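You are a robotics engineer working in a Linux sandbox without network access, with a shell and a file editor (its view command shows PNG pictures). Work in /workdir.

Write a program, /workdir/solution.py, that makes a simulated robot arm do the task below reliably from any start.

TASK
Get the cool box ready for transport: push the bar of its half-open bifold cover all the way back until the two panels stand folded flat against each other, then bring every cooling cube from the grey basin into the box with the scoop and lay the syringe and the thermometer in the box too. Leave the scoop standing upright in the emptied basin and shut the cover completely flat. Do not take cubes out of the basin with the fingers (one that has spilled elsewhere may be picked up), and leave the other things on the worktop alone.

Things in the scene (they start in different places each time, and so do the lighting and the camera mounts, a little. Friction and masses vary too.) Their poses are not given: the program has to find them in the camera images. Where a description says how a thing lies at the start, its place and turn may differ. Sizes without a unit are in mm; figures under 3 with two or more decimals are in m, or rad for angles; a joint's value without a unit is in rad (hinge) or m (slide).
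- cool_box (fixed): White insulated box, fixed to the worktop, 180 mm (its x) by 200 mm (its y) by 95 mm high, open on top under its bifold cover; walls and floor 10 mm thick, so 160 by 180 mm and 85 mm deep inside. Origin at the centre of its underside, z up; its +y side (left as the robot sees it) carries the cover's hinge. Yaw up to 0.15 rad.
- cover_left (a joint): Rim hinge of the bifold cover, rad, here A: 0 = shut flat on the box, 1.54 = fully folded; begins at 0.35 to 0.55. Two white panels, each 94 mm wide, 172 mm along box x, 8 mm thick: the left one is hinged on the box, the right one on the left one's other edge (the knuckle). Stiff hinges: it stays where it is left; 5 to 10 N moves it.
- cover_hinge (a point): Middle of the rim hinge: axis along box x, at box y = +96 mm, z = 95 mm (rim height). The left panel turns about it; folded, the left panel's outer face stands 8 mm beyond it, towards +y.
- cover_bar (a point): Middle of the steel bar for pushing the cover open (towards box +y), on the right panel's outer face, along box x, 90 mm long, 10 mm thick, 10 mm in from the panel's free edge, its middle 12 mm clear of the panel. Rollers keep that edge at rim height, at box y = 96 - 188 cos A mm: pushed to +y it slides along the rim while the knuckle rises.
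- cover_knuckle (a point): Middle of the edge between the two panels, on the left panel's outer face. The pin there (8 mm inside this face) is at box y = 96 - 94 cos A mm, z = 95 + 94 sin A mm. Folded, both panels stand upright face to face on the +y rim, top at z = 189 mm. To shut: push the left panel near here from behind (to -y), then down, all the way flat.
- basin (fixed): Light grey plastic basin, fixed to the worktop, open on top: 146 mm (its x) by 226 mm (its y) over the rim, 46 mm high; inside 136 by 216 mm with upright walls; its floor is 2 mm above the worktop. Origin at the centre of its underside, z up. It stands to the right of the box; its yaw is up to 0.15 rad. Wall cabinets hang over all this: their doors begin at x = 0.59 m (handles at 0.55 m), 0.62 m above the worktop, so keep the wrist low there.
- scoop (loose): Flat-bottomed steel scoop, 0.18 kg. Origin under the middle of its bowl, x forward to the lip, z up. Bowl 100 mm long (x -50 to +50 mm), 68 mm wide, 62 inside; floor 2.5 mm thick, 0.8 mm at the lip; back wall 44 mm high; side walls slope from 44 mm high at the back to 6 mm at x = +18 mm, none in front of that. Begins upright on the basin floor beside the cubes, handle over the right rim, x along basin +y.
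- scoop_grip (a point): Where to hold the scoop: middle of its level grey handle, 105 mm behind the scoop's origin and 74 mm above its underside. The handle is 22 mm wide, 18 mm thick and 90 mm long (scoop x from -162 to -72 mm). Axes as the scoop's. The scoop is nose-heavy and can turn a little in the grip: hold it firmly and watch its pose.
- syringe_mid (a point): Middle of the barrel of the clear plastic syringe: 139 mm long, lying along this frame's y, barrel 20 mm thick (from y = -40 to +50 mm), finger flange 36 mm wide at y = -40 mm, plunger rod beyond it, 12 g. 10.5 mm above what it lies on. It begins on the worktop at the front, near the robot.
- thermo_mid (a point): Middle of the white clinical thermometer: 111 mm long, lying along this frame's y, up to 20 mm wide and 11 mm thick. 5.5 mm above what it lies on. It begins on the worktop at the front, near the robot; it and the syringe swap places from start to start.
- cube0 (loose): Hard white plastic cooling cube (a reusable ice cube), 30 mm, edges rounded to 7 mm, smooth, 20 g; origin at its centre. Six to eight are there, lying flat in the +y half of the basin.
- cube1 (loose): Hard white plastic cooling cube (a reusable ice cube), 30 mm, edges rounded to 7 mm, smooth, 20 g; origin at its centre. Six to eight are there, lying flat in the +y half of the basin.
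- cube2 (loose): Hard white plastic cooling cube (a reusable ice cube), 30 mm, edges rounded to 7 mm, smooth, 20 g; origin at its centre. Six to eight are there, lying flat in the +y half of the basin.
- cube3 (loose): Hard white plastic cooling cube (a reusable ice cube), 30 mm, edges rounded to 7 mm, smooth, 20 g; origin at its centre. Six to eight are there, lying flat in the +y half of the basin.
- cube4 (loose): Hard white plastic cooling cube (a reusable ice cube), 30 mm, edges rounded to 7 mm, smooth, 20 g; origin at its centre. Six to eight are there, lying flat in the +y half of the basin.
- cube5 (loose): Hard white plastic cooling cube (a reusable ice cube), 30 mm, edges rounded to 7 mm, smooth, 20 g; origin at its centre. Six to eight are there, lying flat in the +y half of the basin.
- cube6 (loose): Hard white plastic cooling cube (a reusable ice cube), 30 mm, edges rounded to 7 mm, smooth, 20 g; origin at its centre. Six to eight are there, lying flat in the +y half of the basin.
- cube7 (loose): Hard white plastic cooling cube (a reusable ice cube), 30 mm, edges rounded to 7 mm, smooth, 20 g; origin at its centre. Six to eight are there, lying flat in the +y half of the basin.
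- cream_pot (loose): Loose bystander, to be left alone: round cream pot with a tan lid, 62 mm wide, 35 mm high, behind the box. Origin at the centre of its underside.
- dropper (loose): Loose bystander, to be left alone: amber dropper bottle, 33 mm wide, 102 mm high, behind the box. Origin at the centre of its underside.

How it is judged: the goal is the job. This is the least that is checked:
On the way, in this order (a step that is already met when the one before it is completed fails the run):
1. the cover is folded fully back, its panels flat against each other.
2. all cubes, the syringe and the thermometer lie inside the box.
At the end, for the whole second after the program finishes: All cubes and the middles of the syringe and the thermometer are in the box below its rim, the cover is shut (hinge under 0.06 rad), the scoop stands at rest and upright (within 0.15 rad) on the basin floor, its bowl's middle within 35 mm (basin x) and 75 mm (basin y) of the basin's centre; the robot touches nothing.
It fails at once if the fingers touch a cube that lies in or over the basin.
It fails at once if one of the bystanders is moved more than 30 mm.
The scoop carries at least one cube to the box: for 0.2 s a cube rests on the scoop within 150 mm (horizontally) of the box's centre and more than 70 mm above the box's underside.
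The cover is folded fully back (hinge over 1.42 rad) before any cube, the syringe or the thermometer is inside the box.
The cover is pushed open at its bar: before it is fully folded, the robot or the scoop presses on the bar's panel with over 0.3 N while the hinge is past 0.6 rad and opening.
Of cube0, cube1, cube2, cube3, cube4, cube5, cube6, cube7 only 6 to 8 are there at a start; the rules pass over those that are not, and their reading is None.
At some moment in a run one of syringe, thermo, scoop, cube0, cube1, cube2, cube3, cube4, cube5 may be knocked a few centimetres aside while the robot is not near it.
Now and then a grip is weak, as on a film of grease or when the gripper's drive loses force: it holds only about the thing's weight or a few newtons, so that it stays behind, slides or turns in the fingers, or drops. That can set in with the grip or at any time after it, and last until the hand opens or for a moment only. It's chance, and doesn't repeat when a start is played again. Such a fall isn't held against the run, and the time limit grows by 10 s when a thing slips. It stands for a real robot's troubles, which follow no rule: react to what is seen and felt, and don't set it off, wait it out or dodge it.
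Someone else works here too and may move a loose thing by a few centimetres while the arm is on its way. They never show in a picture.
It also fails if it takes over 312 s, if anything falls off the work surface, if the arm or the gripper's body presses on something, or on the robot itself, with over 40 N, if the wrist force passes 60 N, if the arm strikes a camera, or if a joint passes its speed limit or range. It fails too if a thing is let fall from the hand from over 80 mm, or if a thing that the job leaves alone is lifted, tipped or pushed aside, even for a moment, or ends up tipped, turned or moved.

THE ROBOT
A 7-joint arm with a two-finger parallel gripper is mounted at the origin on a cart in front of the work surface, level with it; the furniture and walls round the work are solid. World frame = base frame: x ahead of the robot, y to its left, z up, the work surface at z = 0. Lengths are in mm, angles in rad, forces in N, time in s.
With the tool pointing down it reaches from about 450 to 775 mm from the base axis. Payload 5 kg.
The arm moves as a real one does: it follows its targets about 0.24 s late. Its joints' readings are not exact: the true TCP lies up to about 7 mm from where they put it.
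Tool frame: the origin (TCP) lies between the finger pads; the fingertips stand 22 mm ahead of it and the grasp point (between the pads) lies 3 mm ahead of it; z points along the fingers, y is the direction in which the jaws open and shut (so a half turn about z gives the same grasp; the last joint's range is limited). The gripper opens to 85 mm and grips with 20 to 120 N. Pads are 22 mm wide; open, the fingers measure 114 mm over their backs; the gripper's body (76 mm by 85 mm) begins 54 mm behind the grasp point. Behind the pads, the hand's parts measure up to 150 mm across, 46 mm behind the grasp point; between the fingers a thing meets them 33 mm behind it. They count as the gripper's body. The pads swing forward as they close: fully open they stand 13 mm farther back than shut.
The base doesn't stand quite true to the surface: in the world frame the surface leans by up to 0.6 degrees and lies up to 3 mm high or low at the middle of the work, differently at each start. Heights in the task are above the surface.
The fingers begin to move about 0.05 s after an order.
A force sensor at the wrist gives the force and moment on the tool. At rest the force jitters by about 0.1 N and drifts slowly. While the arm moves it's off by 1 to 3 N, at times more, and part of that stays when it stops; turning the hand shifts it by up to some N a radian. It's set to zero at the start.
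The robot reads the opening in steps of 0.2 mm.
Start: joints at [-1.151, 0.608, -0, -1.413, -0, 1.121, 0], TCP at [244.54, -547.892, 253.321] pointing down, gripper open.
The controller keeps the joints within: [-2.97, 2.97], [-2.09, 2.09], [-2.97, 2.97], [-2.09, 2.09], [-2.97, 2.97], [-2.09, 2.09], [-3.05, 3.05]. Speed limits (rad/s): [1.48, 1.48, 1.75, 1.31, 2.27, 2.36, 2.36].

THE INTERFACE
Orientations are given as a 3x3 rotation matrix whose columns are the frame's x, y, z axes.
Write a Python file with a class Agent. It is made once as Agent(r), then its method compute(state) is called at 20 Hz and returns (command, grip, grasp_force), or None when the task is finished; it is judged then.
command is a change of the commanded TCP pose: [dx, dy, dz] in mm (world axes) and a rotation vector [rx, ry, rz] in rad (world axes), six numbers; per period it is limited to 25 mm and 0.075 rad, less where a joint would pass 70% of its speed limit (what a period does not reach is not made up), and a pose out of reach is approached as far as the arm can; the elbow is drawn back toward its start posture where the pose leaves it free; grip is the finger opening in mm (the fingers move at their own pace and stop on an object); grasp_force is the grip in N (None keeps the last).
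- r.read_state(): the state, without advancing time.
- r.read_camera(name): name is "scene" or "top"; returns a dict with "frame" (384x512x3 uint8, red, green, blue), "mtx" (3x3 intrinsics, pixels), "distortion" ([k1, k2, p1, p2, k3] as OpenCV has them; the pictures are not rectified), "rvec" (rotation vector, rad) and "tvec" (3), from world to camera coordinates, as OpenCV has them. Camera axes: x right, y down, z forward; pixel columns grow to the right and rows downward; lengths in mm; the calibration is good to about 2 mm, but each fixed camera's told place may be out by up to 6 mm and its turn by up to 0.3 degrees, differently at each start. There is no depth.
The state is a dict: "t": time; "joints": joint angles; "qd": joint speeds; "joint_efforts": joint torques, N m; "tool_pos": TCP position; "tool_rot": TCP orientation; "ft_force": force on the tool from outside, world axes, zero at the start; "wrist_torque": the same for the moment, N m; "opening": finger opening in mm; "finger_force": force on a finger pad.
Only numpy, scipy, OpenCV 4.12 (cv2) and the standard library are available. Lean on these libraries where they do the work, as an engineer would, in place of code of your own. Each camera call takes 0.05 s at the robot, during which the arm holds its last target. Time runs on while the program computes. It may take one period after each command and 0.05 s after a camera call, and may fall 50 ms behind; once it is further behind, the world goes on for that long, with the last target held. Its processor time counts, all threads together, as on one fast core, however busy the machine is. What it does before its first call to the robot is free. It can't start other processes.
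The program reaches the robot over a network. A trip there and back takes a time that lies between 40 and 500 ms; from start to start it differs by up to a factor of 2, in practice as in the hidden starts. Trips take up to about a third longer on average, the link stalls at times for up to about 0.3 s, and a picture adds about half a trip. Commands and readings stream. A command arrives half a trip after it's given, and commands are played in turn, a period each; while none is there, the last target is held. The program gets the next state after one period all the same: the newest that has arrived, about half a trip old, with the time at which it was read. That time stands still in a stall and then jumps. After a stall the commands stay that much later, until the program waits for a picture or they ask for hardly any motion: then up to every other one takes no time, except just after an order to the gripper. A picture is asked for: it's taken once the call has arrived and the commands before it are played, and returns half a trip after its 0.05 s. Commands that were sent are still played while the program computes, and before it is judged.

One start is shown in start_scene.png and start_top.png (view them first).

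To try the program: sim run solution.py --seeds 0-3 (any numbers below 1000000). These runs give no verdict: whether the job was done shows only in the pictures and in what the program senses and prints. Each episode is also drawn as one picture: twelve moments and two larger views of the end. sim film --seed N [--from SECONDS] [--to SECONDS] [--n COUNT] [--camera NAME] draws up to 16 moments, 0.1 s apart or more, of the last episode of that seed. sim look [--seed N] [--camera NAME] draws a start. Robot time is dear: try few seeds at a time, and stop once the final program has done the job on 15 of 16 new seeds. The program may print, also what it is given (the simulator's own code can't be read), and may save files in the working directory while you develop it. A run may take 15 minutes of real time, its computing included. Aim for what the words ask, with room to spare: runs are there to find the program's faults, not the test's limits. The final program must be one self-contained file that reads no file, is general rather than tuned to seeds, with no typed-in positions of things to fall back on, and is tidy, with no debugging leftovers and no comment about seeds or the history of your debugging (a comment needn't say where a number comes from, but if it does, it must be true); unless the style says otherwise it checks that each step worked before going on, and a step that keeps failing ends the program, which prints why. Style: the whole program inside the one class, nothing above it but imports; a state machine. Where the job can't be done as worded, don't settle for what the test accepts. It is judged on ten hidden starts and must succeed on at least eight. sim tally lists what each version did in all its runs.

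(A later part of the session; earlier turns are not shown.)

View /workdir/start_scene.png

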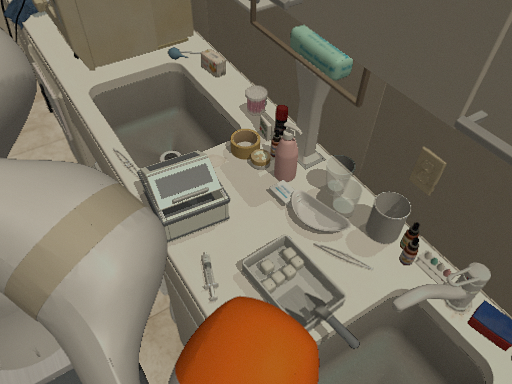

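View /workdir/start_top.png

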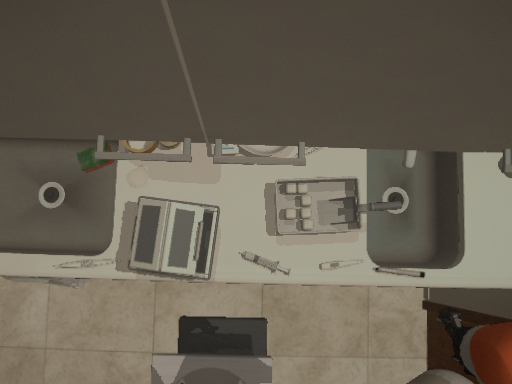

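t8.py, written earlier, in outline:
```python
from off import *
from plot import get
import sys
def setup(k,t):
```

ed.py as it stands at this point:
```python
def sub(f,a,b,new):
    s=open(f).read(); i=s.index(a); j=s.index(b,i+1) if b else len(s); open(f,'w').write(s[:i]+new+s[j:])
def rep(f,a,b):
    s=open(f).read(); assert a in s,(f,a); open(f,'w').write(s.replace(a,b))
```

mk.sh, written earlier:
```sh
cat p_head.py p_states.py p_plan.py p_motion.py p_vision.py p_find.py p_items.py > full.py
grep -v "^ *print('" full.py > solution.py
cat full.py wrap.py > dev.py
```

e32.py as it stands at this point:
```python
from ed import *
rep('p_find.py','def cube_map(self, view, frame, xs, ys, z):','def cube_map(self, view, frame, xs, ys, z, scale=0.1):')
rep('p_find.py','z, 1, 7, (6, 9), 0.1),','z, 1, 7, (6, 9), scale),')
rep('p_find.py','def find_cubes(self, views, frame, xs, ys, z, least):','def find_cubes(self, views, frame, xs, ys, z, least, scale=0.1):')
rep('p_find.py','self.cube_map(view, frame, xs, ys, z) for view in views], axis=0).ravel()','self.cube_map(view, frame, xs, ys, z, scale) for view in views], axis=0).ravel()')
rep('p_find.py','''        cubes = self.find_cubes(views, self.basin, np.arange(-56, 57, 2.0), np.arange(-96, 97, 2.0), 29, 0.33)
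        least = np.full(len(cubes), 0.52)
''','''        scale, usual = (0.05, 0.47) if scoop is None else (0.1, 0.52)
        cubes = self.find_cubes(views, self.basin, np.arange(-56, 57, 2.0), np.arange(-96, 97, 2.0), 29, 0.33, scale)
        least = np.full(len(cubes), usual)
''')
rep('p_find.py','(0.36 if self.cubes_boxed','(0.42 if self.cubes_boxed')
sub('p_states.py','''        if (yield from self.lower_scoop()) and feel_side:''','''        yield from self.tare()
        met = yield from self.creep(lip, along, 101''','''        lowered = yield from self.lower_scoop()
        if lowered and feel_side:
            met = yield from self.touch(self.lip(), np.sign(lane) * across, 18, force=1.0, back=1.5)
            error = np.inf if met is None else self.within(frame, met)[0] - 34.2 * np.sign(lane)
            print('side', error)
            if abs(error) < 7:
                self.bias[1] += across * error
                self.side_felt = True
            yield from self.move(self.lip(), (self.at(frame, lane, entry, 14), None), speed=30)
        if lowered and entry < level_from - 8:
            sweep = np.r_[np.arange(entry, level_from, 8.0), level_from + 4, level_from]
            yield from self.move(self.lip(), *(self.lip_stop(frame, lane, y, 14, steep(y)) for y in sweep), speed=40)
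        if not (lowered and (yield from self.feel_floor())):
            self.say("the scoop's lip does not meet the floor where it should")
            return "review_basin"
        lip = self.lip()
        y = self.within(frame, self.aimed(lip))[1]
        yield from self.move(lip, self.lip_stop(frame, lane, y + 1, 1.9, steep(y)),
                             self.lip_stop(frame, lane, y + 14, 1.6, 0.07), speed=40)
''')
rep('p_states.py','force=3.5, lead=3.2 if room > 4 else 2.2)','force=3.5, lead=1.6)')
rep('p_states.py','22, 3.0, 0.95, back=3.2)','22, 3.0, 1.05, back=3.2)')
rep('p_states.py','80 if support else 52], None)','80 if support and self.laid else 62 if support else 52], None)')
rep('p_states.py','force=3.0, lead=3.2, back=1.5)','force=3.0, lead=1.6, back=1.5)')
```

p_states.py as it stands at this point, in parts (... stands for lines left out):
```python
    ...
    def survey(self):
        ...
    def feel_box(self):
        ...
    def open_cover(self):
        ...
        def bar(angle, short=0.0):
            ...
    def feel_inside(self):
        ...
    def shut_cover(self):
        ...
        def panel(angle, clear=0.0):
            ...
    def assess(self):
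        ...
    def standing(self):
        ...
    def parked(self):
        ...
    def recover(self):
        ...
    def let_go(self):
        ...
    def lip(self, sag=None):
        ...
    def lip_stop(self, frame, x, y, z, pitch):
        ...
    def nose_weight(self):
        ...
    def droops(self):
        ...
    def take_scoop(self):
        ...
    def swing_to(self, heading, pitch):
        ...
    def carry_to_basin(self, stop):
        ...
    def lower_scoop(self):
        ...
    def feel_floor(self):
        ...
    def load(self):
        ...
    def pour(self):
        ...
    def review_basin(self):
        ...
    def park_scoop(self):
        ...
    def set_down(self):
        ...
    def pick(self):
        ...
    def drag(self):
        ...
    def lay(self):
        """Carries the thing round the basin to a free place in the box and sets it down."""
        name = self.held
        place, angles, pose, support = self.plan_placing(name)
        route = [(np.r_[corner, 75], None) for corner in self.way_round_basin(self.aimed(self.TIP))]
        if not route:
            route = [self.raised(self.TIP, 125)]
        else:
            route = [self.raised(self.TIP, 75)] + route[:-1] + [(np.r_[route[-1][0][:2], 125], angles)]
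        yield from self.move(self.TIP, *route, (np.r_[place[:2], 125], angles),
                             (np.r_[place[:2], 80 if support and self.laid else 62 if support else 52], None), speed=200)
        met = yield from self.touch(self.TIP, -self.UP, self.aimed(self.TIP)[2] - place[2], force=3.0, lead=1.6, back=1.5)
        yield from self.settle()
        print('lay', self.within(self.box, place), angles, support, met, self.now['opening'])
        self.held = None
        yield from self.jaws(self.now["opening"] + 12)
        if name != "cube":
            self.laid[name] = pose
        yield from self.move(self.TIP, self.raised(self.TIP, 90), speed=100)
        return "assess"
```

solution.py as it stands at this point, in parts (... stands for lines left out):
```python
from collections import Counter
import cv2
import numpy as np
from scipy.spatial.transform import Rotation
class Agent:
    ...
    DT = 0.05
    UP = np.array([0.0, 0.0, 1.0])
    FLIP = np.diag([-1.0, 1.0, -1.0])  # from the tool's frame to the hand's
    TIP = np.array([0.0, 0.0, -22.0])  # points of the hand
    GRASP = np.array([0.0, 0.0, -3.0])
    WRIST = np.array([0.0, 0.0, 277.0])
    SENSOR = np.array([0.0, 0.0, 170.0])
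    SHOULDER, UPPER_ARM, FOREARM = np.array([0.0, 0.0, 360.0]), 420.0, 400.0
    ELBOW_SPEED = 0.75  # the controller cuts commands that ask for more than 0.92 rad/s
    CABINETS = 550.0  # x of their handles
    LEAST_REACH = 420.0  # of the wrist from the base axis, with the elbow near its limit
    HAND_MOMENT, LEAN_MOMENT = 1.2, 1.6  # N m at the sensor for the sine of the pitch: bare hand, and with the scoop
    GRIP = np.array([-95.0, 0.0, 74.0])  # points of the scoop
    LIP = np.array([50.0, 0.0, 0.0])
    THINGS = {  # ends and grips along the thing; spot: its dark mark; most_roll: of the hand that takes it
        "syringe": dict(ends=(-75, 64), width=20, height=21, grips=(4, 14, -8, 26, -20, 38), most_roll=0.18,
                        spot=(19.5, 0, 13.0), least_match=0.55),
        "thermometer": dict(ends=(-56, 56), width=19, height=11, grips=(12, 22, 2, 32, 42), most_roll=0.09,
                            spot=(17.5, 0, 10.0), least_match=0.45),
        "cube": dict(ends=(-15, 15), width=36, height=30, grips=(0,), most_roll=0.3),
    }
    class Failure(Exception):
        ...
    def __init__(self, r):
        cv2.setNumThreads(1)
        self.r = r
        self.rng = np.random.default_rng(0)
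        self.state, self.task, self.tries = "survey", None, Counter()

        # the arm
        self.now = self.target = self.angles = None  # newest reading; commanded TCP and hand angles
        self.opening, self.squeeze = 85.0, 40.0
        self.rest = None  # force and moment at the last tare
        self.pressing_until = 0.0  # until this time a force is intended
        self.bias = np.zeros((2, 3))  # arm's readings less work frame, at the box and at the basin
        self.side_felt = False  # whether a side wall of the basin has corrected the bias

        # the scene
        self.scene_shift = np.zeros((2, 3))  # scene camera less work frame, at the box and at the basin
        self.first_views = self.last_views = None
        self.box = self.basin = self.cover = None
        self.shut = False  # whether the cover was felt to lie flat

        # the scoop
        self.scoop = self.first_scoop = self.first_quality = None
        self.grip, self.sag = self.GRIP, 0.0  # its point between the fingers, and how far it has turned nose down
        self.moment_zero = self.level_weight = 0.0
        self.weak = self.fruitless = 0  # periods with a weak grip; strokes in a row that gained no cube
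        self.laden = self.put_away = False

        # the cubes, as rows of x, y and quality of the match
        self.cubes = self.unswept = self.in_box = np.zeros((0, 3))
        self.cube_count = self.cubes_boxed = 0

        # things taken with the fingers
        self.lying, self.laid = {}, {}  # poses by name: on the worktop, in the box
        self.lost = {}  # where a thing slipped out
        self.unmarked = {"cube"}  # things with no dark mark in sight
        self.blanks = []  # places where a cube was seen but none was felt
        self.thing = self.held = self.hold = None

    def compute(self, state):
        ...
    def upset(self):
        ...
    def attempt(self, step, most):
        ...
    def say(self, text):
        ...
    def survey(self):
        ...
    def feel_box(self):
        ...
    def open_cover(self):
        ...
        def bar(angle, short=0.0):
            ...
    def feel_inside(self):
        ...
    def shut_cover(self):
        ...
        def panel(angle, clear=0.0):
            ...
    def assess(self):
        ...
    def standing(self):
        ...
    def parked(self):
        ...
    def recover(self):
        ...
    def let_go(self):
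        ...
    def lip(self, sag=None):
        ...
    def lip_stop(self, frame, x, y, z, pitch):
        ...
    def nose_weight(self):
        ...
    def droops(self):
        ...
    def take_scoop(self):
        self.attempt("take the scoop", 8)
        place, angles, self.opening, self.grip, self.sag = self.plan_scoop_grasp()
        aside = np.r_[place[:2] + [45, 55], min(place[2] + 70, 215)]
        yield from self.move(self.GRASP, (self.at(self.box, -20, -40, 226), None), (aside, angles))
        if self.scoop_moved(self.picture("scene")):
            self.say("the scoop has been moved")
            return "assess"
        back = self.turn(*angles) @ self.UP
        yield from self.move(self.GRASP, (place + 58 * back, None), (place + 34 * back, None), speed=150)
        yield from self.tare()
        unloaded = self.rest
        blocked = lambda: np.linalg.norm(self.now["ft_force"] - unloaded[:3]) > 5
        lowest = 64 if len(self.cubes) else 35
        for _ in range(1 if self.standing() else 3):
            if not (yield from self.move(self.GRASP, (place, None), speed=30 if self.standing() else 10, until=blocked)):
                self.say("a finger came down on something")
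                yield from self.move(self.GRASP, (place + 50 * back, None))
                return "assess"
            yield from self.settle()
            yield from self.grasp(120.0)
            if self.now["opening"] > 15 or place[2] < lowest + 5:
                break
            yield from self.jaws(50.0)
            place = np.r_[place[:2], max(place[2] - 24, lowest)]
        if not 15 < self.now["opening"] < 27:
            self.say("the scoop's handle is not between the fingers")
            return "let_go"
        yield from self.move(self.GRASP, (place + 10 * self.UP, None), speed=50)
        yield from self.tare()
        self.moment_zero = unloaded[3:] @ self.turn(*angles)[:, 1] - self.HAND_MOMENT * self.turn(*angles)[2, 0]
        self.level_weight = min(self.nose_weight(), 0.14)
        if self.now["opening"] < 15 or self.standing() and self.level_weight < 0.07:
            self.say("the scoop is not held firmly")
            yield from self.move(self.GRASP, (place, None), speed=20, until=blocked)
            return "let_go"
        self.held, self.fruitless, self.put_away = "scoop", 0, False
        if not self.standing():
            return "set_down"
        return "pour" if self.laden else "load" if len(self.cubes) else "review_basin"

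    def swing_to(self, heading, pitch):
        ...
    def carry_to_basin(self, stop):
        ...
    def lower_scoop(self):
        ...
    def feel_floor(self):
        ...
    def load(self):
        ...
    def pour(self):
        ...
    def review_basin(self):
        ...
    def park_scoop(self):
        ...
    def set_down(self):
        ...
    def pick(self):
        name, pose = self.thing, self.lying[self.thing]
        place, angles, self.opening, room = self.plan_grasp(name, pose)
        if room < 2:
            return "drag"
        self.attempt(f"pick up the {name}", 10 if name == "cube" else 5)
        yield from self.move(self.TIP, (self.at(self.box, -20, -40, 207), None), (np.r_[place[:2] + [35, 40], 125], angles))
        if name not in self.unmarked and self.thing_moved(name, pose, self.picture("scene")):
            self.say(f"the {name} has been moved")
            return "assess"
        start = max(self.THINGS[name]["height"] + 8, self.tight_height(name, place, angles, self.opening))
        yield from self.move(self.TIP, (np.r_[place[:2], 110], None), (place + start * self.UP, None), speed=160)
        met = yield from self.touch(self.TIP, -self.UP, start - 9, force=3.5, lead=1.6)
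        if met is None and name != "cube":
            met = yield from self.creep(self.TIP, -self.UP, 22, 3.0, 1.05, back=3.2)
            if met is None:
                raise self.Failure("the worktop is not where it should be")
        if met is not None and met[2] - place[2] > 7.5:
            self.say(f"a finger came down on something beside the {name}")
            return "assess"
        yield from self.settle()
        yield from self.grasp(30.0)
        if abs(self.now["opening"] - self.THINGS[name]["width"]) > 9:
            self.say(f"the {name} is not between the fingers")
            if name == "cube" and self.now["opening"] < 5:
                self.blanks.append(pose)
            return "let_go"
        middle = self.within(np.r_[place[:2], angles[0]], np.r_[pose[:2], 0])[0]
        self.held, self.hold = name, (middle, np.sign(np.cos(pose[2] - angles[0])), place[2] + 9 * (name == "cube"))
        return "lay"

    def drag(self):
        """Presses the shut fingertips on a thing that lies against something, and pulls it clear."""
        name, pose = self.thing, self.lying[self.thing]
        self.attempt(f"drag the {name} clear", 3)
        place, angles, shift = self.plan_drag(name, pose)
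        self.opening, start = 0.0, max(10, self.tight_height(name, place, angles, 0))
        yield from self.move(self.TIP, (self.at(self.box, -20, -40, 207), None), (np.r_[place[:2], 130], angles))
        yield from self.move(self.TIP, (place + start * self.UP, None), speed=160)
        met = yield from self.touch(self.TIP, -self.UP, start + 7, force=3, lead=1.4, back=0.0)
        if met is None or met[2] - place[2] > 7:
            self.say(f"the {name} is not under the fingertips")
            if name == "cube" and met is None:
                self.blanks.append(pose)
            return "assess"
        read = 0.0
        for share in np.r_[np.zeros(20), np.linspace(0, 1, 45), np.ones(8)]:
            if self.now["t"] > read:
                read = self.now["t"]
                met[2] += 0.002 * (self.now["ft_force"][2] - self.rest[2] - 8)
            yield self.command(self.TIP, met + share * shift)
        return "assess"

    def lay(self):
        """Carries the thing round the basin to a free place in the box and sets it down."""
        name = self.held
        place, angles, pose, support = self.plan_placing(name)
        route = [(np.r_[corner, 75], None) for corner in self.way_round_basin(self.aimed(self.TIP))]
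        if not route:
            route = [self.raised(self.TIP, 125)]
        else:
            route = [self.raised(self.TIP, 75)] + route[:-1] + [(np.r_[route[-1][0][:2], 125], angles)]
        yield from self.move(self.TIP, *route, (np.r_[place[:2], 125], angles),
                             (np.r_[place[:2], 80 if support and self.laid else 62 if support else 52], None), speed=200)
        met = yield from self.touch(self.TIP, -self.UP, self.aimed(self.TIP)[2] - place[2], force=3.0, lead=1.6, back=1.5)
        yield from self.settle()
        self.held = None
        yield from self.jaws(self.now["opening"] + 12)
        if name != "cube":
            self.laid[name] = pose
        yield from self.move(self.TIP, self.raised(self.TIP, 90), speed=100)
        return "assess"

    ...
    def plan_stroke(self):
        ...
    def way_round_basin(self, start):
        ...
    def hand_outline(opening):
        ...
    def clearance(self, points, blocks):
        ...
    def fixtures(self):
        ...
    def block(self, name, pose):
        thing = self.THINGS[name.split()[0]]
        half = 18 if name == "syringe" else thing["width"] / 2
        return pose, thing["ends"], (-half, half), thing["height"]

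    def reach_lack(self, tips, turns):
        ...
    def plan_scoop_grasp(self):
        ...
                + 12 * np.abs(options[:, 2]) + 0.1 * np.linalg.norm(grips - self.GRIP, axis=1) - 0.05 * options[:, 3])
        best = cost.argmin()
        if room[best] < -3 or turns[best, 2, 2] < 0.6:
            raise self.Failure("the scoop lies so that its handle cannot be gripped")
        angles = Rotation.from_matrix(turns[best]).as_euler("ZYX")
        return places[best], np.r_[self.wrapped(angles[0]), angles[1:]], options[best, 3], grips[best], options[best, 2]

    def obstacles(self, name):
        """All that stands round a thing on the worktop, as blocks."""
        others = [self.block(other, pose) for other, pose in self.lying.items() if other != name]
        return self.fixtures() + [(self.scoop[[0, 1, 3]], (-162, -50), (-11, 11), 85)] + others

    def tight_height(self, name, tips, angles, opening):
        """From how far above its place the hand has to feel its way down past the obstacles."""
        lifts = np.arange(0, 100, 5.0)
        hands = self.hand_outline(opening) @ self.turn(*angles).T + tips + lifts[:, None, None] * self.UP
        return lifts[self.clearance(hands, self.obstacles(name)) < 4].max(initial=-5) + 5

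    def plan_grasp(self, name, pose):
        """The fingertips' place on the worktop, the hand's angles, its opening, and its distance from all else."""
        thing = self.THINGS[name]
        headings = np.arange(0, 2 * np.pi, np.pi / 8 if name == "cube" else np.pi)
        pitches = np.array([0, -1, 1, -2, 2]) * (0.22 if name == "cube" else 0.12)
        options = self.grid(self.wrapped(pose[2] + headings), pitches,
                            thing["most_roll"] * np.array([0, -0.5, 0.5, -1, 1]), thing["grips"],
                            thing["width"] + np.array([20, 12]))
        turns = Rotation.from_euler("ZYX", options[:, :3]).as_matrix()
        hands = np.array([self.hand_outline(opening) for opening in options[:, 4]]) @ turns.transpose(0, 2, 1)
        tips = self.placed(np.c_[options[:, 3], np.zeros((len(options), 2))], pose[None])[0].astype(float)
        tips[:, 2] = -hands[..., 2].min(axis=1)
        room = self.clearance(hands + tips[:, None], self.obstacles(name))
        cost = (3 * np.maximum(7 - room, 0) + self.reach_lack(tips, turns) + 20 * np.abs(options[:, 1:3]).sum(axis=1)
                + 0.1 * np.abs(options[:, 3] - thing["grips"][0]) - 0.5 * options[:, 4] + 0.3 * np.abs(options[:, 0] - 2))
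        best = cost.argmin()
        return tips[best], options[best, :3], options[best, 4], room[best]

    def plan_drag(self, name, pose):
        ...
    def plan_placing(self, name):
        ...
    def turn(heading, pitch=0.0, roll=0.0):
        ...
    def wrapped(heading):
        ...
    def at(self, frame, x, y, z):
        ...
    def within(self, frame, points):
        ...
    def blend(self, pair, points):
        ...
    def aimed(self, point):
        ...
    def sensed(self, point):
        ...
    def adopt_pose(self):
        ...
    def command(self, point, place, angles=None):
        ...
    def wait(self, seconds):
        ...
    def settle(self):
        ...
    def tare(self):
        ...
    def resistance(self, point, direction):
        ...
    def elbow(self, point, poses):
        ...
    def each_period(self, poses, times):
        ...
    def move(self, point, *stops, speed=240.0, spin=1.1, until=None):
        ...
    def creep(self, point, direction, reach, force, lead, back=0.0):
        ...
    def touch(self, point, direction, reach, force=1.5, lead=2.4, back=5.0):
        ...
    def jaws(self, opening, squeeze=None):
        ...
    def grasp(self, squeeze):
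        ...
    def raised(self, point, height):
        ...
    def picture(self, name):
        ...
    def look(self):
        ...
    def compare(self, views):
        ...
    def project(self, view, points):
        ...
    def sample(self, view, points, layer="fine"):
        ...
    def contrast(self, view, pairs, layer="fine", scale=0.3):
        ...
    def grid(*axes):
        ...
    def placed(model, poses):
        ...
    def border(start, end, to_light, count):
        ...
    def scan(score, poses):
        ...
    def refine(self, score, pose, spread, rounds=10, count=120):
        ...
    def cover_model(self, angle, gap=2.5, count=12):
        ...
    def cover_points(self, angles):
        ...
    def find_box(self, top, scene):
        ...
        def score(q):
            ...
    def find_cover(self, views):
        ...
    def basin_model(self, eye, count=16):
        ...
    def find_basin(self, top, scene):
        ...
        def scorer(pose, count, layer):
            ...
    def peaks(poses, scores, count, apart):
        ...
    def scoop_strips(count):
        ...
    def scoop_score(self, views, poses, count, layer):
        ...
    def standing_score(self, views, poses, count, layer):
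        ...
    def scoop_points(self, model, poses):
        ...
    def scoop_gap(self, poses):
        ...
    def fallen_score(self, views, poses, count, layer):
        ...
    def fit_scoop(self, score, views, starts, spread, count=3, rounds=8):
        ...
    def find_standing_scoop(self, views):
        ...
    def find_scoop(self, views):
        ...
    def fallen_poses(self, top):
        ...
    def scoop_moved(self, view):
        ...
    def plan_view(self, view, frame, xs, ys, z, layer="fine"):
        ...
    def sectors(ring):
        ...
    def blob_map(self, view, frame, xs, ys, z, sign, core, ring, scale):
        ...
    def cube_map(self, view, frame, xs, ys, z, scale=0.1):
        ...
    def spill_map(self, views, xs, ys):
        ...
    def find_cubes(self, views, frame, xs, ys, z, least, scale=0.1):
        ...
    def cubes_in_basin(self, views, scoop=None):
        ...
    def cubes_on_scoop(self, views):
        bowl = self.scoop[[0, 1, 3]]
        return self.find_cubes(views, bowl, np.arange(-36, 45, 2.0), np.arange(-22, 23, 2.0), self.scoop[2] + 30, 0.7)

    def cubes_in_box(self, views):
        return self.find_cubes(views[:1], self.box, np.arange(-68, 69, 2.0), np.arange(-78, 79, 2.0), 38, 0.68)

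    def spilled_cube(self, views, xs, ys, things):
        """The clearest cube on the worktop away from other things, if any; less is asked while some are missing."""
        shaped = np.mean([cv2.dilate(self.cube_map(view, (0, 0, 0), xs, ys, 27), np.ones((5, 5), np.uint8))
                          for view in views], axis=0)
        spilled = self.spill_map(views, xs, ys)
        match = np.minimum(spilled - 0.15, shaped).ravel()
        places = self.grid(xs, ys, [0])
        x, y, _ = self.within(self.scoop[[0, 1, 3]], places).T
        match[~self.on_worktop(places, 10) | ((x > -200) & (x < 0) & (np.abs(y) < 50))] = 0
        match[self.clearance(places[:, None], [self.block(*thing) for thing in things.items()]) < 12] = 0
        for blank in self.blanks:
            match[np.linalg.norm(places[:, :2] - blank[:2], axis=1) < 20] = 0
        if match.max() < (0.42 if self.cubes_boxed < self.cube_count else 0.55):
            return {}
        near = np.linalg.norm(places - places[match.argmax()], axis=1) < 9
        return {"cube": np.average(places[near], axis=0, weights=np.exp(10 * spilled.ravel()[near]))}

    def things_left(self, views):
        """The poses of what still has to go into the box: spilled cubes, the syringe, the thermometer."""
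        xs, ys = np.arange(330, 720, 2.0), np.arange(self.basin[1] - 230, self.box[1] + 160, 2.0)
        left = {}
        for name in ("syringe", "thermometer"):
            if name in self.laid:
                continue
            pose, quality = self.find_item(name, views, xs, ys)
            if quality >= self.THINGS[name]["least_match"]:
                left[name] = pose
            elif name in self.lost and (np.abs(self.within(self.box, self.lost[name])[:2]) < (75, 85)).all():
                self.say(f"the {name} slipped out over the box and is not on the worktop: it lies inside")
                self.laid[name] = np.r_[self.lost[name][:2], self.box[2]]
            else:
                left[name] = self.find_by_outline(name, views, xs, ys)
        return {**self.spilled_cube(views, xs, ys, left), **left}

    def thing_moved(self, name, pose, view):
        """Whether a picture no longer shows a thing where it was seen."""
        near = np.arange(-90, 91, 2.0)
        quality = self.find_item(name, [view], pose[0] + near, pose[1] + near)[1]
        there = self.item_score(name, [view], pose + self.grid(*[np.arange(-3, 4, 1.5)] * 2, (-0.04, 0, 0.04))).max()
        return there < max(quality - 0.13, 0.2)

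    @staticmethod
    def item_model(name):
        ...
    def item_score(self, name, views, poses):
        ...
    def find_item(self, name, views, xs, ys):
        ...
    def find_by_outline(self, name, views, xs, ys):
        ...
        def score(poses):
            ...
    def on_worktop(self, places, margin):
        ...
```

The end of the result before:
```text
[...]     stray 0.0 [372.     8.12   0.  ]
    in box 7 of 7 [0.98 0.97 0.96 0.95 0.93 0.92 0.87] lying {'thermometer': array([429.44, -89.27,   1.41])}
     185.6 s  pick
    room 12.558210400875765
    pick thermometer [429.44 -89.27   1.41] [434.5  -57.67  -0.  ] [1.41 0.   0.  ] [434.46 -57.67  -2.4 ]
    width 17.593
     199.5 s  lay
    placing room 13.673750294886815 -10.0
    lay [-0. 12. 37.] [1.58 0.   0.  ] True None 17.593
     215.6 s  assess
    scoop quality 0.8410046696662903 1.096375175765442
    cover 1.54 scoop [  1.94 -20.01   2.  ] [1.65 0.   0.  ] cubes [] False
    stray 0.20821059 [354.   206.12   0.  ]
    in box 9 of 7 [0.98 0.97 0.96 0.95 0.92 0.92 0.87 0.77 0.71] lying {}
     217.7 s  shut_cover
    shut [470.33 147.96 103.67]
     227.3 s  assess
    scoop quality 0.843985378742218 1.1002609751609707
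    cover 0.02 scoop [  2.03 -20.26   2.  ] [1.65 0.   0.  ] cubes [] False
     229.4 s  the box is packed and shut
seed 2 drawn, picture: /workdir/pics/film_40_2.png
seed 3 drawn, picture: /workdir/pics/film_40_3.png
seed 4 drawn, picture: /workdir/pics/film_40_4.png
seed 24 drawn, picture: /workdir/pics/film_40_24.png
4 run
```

```bash
cd /workdir && export OMP_NUM_THREADS=1; cat > t30.py <<'E'
from t8 import *
ims=[]
for k,t in (('2732',123),('1761',134),('1971',156)):
    a,V=setup(k,t); a.scoop=a.find_standing_scoop(V)[0]; a.cube_count=8
    xs, ys = np.arange(330, 720, 2.0), np.arange(a.basin[1] - 230, a.box[1] + 160, 2.0)
    for i in range(4):
        r=a.spilled_cube(V,xs,ys,{})
        if not r: break
        c=r['cube']; a.blanks.append(c); X,Y=c[0]-np.arange(-50,50,.33),c[1]-np.arange(-50,50,.33)
        row=[pv(a,v,(0,0,0),X,Y,z) for v in V for z in (28,)]
        row+=[cv2.cvtColor(np.uint8(-255*a.plan_view(v,(0,0,0),X,Y,17,'darker')),cv2.COLOR_GRAY2BGR) for v in V[:1]]
        for im in row: cv2.circle(im,(151,151),3,(0,0,255),-1); cv2.circle(im,(151,151),45,(0,0,255),1)
        ims.append(np.hstack(row))
cv2.imwrite('pics/a.png',tile(ims,2))
E
python3 t30.py
```

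View /workdir/pics/a.png

```text
stray 0.6756295 [554.     4.69   0.  ]
stray 0.64098835 [396.    22.69   0.  ]
stray 0.6101997 [468.    22.69   0.  ]
stray 0.55064404 [444.    12.69   0.  ]
stray 0.5639091 [640.   -61.67   0.  ]
stray 0.5033556 [610.     8.33   0.  ]
stray 0.2915657 [402.   184.33   0.  ]
stray 0.64248717 [ 466.   -127.36    0.  ]
stray 0.6280277 [404.     4.64   0.  ]
stray 0.4737865 [532.   -55.36   0.  ]
stray 0.24462765 [408.   250.64   0.  ]
```

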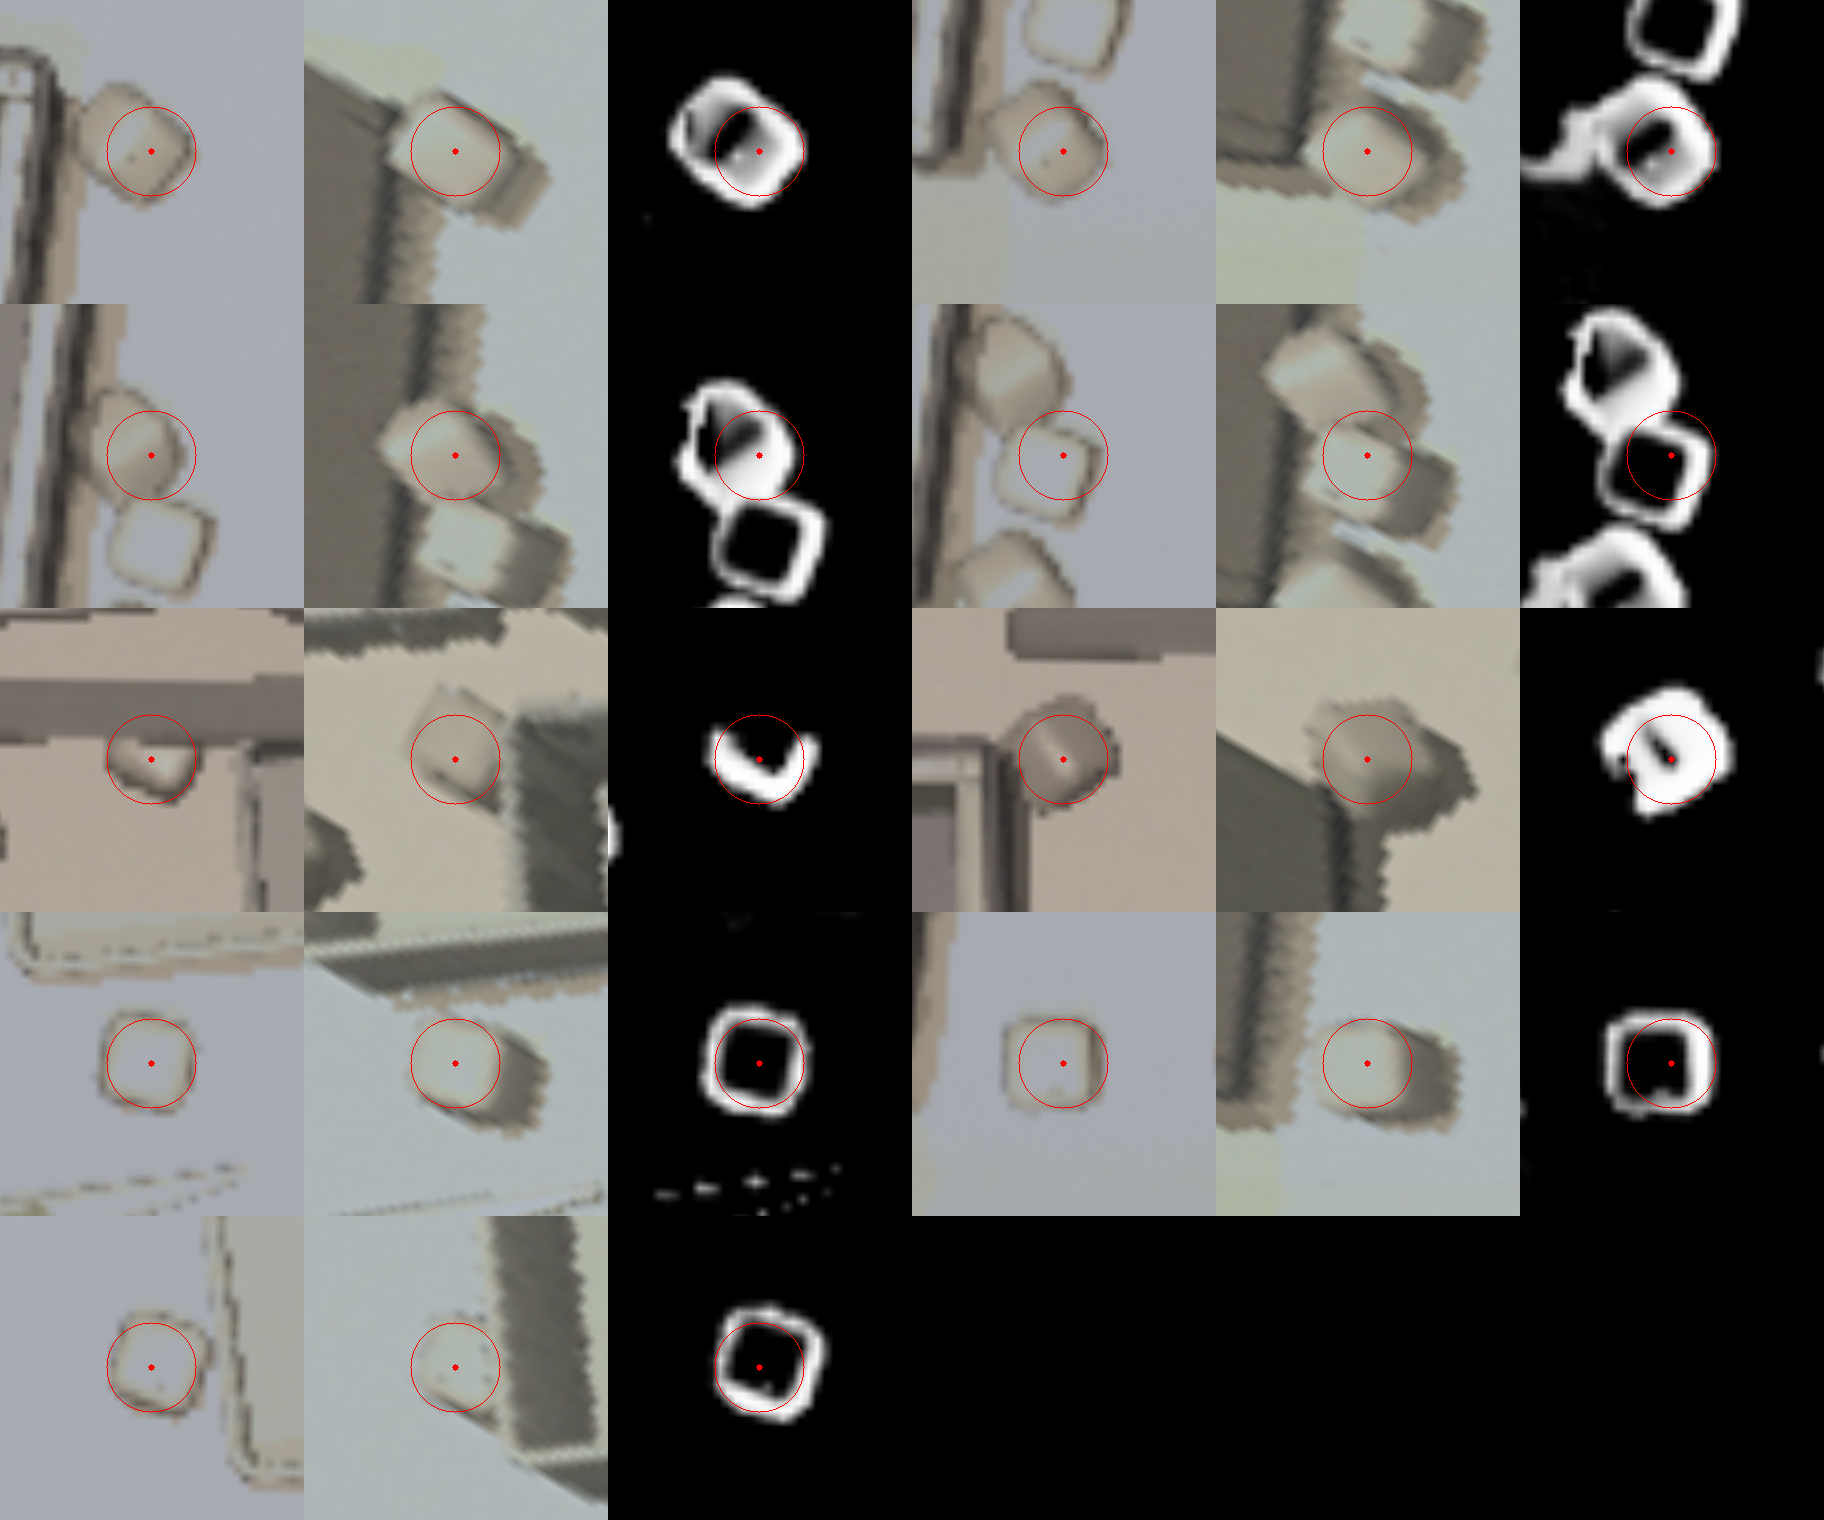

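```bash
cd /workdir && export OMP_NUM_THREADS=1; cat > e34.py <<'E'
from ed import *
rep('p_find.py','''    def spilled_cube(self, views, xs, ys, things):
        """The clearest cube on the worktop away from other things, if any; less is asked while some are missing."""''','''    def spilled_cubes(self, views, xs, ys, things):
        """The poses of cubes on the worktop, away from other things; less is asked while some are missing."""''')
sub('p_find.py','''        if match.max() < (0.42''','''    def things_left''','''        least = 0.42 if self.cubes_boxed < self.cube_count else 0.55
        cubes = []
        for x, y, quality in self.peaks(np.c_[places[:, :2], match], match, 6, 27):
            if quality > least:
                near = np.hypot(places[:, 0] - x, places[:, 1] - y) < 9
                cubes.append(np.average(places[near], axis=0, weights=np.exp(10 * spilled.ravel()[near])))
        return cubes

''')
rep('p_find.py','''        """The poses of what still has to go into the box: spilled cubes, the syringe, the thermometer."""''','''        """The poses of what still has to go into the box: the freest spilled cube, the syringe, the thermometer."""''')
rep('p_find.py','''        return {**self.spilled_cube(views, xs, ys, left), **left}
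''','''        self.spilled = self.spilled_cubes(views, xs, ys, left)
        if not self.spilled:
            return left
        freedom = lambda cube: self.clearance(cube[None, None], self.obstacles(cube, left))[0]
        return {"cube": max(self.spilled, key=freedom), **left}
''')
sub('p_plan.py','''    def obstacles(self, name):''','''    def tight_height''','''    def obstacles(self, pose, lying):
        """All that stands round the thing at a pose on the worktop, as blocks."""
        things = [*lying.items(), *(("cube", cube) for cube in self.spilled)]
        others = [self.block(name, other) for name, other in things if other is not pose]
        return self.fixtures() + [(self.scoop[[0, 1, 3]], (-162, -50), (-11, 11), 85)] + others

''')
s=open('p_plan.py').read()
s=s.replace('self.obstacles(name)','self.obstacles(pose, self.lying)').replace('def tight_height(self, name,','def tight_height(self, pose,').replace('self.THINGS[name.split()[0]]','self.THINGS[name]')
open('p_plan.py','w').write(s)
s=open('p_states.py').read().replace('self.tight_height(name,','self.tight_height(pose,'); open('p_states.py','w').write(s)
rep('p_states.py','''        if room < 2:
            return "drag"''','''        if room < 2 or any(np.linalg.norm(pose[:2] - other[:2]) < 6 for other in self.cramped):
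            return "drag"''')
rep('p_states.py','''            self.say(f"a finger came down on something beside the {name}")
''','''            self.say(f"a finger came down on something beside the {name}")
            self.cramped.append(pose)
''')
rep('p_states.py','''        if self.scoop_moved(self.picture("scene")):
''','''        self.alarmed = not self.alarmed and self.scoop_moved(self.picture("scene"))
        if self.alarmed:
''')
rep('p_states.py','''        if name not in self.unmarked and self.thing_moved(name, pose, self.picture("scene")):
''','''        self.alarmed = not (self.alarmed or name in self.unmarked) and self.thing_moved(name, self.picture("scene"))
        if self.alarmed:
''')
rep('p_find.py','''    def thing_moved(self, name, pose, view):
        """Whether a picture no longer shows a thing where it was seen."""
        near = np.arange(-90, 91, 2.0)
''','''    def thing_moved(self, name, view):
        """Whether a picture no longer shows a thing where it was seen."""
        pose, near = self.lying[name], np.arange(-90, 91, 2.0)
''')
rep('p_head.py','''        self.blanks = []  # places where a cube was seen but none was felt
''','''        self.spilled = []  # poses of cubes on the worktop
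        self.blanks = []  # places where a cube was seen but none was felt
        self.cramped = []  # places where the open fingers did not get down round a thing
''')
rep('p_head.py','''        self.shut = False ''','''        self.alarmed = False  # whether the last approach was broken off because the thing seemed to have moved
        self.shut = False ''')
rep('p_states.py','''        met = yield from self.touch(self.TIP, -self.UP, self.aimed(self.TIP)[2] - place[2],''','''        yield from self.touch(self.TIP, -self.UP, self.aimed(self.TIP)[2] - place[2],''')
rep('p_states.py',"support, met, self.now['opening'])","support, self.aimed(self.TIP)[2], self.now['opening'])")
rep('p_states.py','''self.attempt(f"drag the {name} clear", 3)''','''self.attempt(f"drag the {name} clear", 5 if name == "cube" else 3)''')
E
python3 e34.py; sh mk.sh; python3 -m pyflakes solution.py; cat > t31.py <<'E'
from t8 import *
for k,t in (('2732',123),('2732',153),('1761',134),('1971',156),('2526',151)):
    a,V=setup(k,t); a.scoop=a.find_standing_scoop(V)[0]; a.cube_count=8
    if k=='2526': a.laid={'syringe':0}
    if k=='1761': a.laid={'syringe':0,'thermometer':0}
    a.lying=a.things_left(V); print(a.spilled); n=next(iter(a.lying)); p=a.lying[n]; r=a.plan_grasp(n,p); print(n,p,r,a.tight_height(p,*r[:3]))
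    if r[3]<2: print(a.plan_drag(n,p))
E
python3 t31.py; awk 'length>120{print FNR": "$0}' solution.py
```

```text
item syringe [ 371.53 -283.37    1.45] 0.8500995635986328
item thermometer [415.79 -99.41   1.78] 0.6245837211608887
stray 0.6756295 [554.     4.69   0.  ]
[array([553.79,   4.89,   0.  ]), array([396.26,  22.49,   0.  ]), array([467.96,  21.32,   0.  ]), array([442.53,  12.67,   0.  ])]
room 1.4212368508607227
cube [396.26  22.49   0.  ] (array([396.26,  22.49,  15.11]), array([ 2.36, -0.44, -0.3 ]), np.float64(56.0), np.float64(1.4212368508607227)) 70.0
drag [ 1.57 -0.12  0.12  0.    0.  ] 6.937360562671003 [-11.48 -27.72   0.  ]
(array([396.26,  22.49,  30.  ]), array([ 1.57, -0.12,  0.12]), array([-11.48, -27.72,   0.  ]))
item syringe [ 371.53 -283.35    1.45] 0.8493166565895081
item thermometer [415.8  -99.47   1.78] 0.6246535778045654
stray 0.6373259 [396.    22.69   0.  ]
[array([396.28,  22.45,   0.  ]), array([467.95,  21.3 ,   0.  ]), array([442.53,  12.66,   0.  ])]
room 1.4524051382713736
cube [396.28  22.45   0.  ] (array([396.28,  22.45,  15.11]), array([ 2.36, -0.44, -0.3 ]), np.float64(56.0), np.float64(1.4524051382713736)) 70.0
drag [ 1.57 -0.12  0.12  0.    0.  ] 6.937360562671003 [-11.48 -27.72   0.  ]
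(array([396.28,  22.45,  30.  ]), array([ 1.57, -0.12,  0.12]), array([-11.48, -27.72,   0.  ]))
stray 0.5639091 [640.   -61.67   0.  ]
[array([640.53, -59.95,   0.  ]), array([613.03,   6.69,   0.  ])]
room 10.737610125721915
cube [640.53 -59.95   0.  ] (array([640.53, -59.95,  -0.  ]), array([1.57, 0.  , 0.  ]), np.float64(56.0), np.float64(10.737610125721915)) 0.0
item syringe [ 371.54 -283.35    1.45] 0.8502151966094971
item thermometer [ 414.42 -100.48    1.8 ] 0.6344344615936279
stray 0.64248717 [ 466.   -127.36    0.  ]
[array([ 465.32, -128.19,    0.  ]), array([403.58,   3.69,   0.  ]), array([532.23, -55.92,   0.  ])]
room 8.471725633087047
cube [403.58   3.69   0.  ] (array([403.58,   3.69,   5.83]), array([1.57, 0.  , 0.15]), np.float64(56.0), np.float64(8.471725633087047)) 0.0
item thermometer [ 490.76 -338.      1.8 ] 0.553657591342926
stray 0.07451424 [ 638.   -216.75    0.  ]
[]
room -1.0457559527348224
thermometer [ 490.76 -338.      1.8 ] (array([ 481.17, -297.11,   -0.  ]), array([1.8, 0. , 0. ]), np.float64(39.0), np.float64(-1.0457559527348224)) 50.0
drag [ 1.8   0.   -0.12  9.    8.  ] 3.050093560415988 [-30.   0.   0.]
(array([ 480.92, -331.07,   11.  ]), array([ 1.8 ,  0.  , -0.12]), array([-30.,   0.,   0.]))
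223:             yield from self.move(self.TIP, self.raised(self.TIP, 125), (self.at(self.box, -20, -10, 207), level), lookout)
327:             if not (yield from self.move(self.GRASP, (place, None), speed=30 if self.standing() else 10, until=blocked)):
359:         yield from self.move(self.GRASP, *((pivot, (angle, pitch - self.sag, 0)) for angle in (self.angles[0], heading)))
497:                                  (np.r_[up[0], self.basin[1], 255], lean), (self.at(self.basin, 0, -85, 215), None), speed=120)
499:             yield from self.move(self.GRASP, self.raised(self.GRASP, 150), (self.at(self.basin, 0, -85, max(z, 150)), lean), speed=60)
519:         yield from self.move(self.TIP, (self.at(self.box, -20, -40, 207), None), (np.r_[place[:2] + [35, 40], 125], angles))
578:                              (np.r_[place[:2], 80 if support and self.laid else 62 if support else 52], None), speed=200)
620:         widths = np.interp(heights, [0, 36, 48, 105, 170], [opening / 2 + 11, opening / 2 + 15, opening / 2 + 33, 66, 45])
669:         hands = np.array([self.hand_outline(opening) for opening in options[:, 3]]) @ turns.transpose(0, 2, 1) + tips[:, None]
706:                 + 0.1 * np.abs(options[:, 3] - thing["grips"][0]) - 0.5 * options[:, 4] + 0.3 * np.abs(options[:, 0] - 2))
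737:         contents = [(np.r_[self.at(self.box, x, y, 0)[:2], self.box[2]], (-17, 17), (-17, 17), 40) for x, y, _ in self.in_box]
1087:                               + 2 * self.contrast(scene, self.placed(models[1], q + np.c_[q[:, 3:5], 0 * q[:, 2:]]), layer)
1152:         underside = np.vstack([self.grid(np.linspace(-50, 50, 6), (-32, 32), [0]), self.grid(np.arange(-160, -70, 8.0), [0], [65])])
1161:         body = np.vstack([self.grid(np.linspace(-30, 42, 4), (-24, 0, 24), [2]), self.grid(np.linspace(-155, -65, 10), [0], [74])])
1162:         changed = np.mean([self.sample(view, self.scoop_points(body, poses), "same").mean(axis=1) for view in views], axis=0)
1169:         return (0.55 * self.scoop_score(views, poses, count, layer) + 0.45 * self.scoop_score(views, poses, count, "same")
1170:                 + 0.1 * tips - 0.4 * changed - misfit - 0.15 * np.abs(poses[:, 5]) - 0.2 * np.maximum(poses[:, 4] - 0.5, 0))
1207:             level, level_match = self.refine(score, pose * [1, 1, 0, 1, 0, 0] + [0, 0, 1, 0, 0, 0], [4, 4, 0, 0.03, 0, 0])
1229:             handles = top["eye"] + np.outer((lies[:, 0] - top["eye"][2]) / (70 - top["eye"][2]), [x, y, 70] - top["eye"])
1402:         isolated = np.mean([self.blob_map(view, (0, 0, 0), xs, ys, height, -1, 3, (4, 9), 0.25) for view in views], axis=0)
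1421:         fresh = cv2.GaussianBlur(np.tanh((before - now - 0.02).clip(0) / 0.05), (0, 0), 8).ravel() * self.on_worktop(places, 6)
1430:         poses = np.vstack([self.grid(x + near, y + near, np.arange(0, 2 * np.pi, 0.1)) for x, y in self.peaks(places, fresh, 2, 70)])
1432:                              for start in self.peaks(poses, self.scan(score, poses), 6, 6)), key=lambda result: result[1])
```

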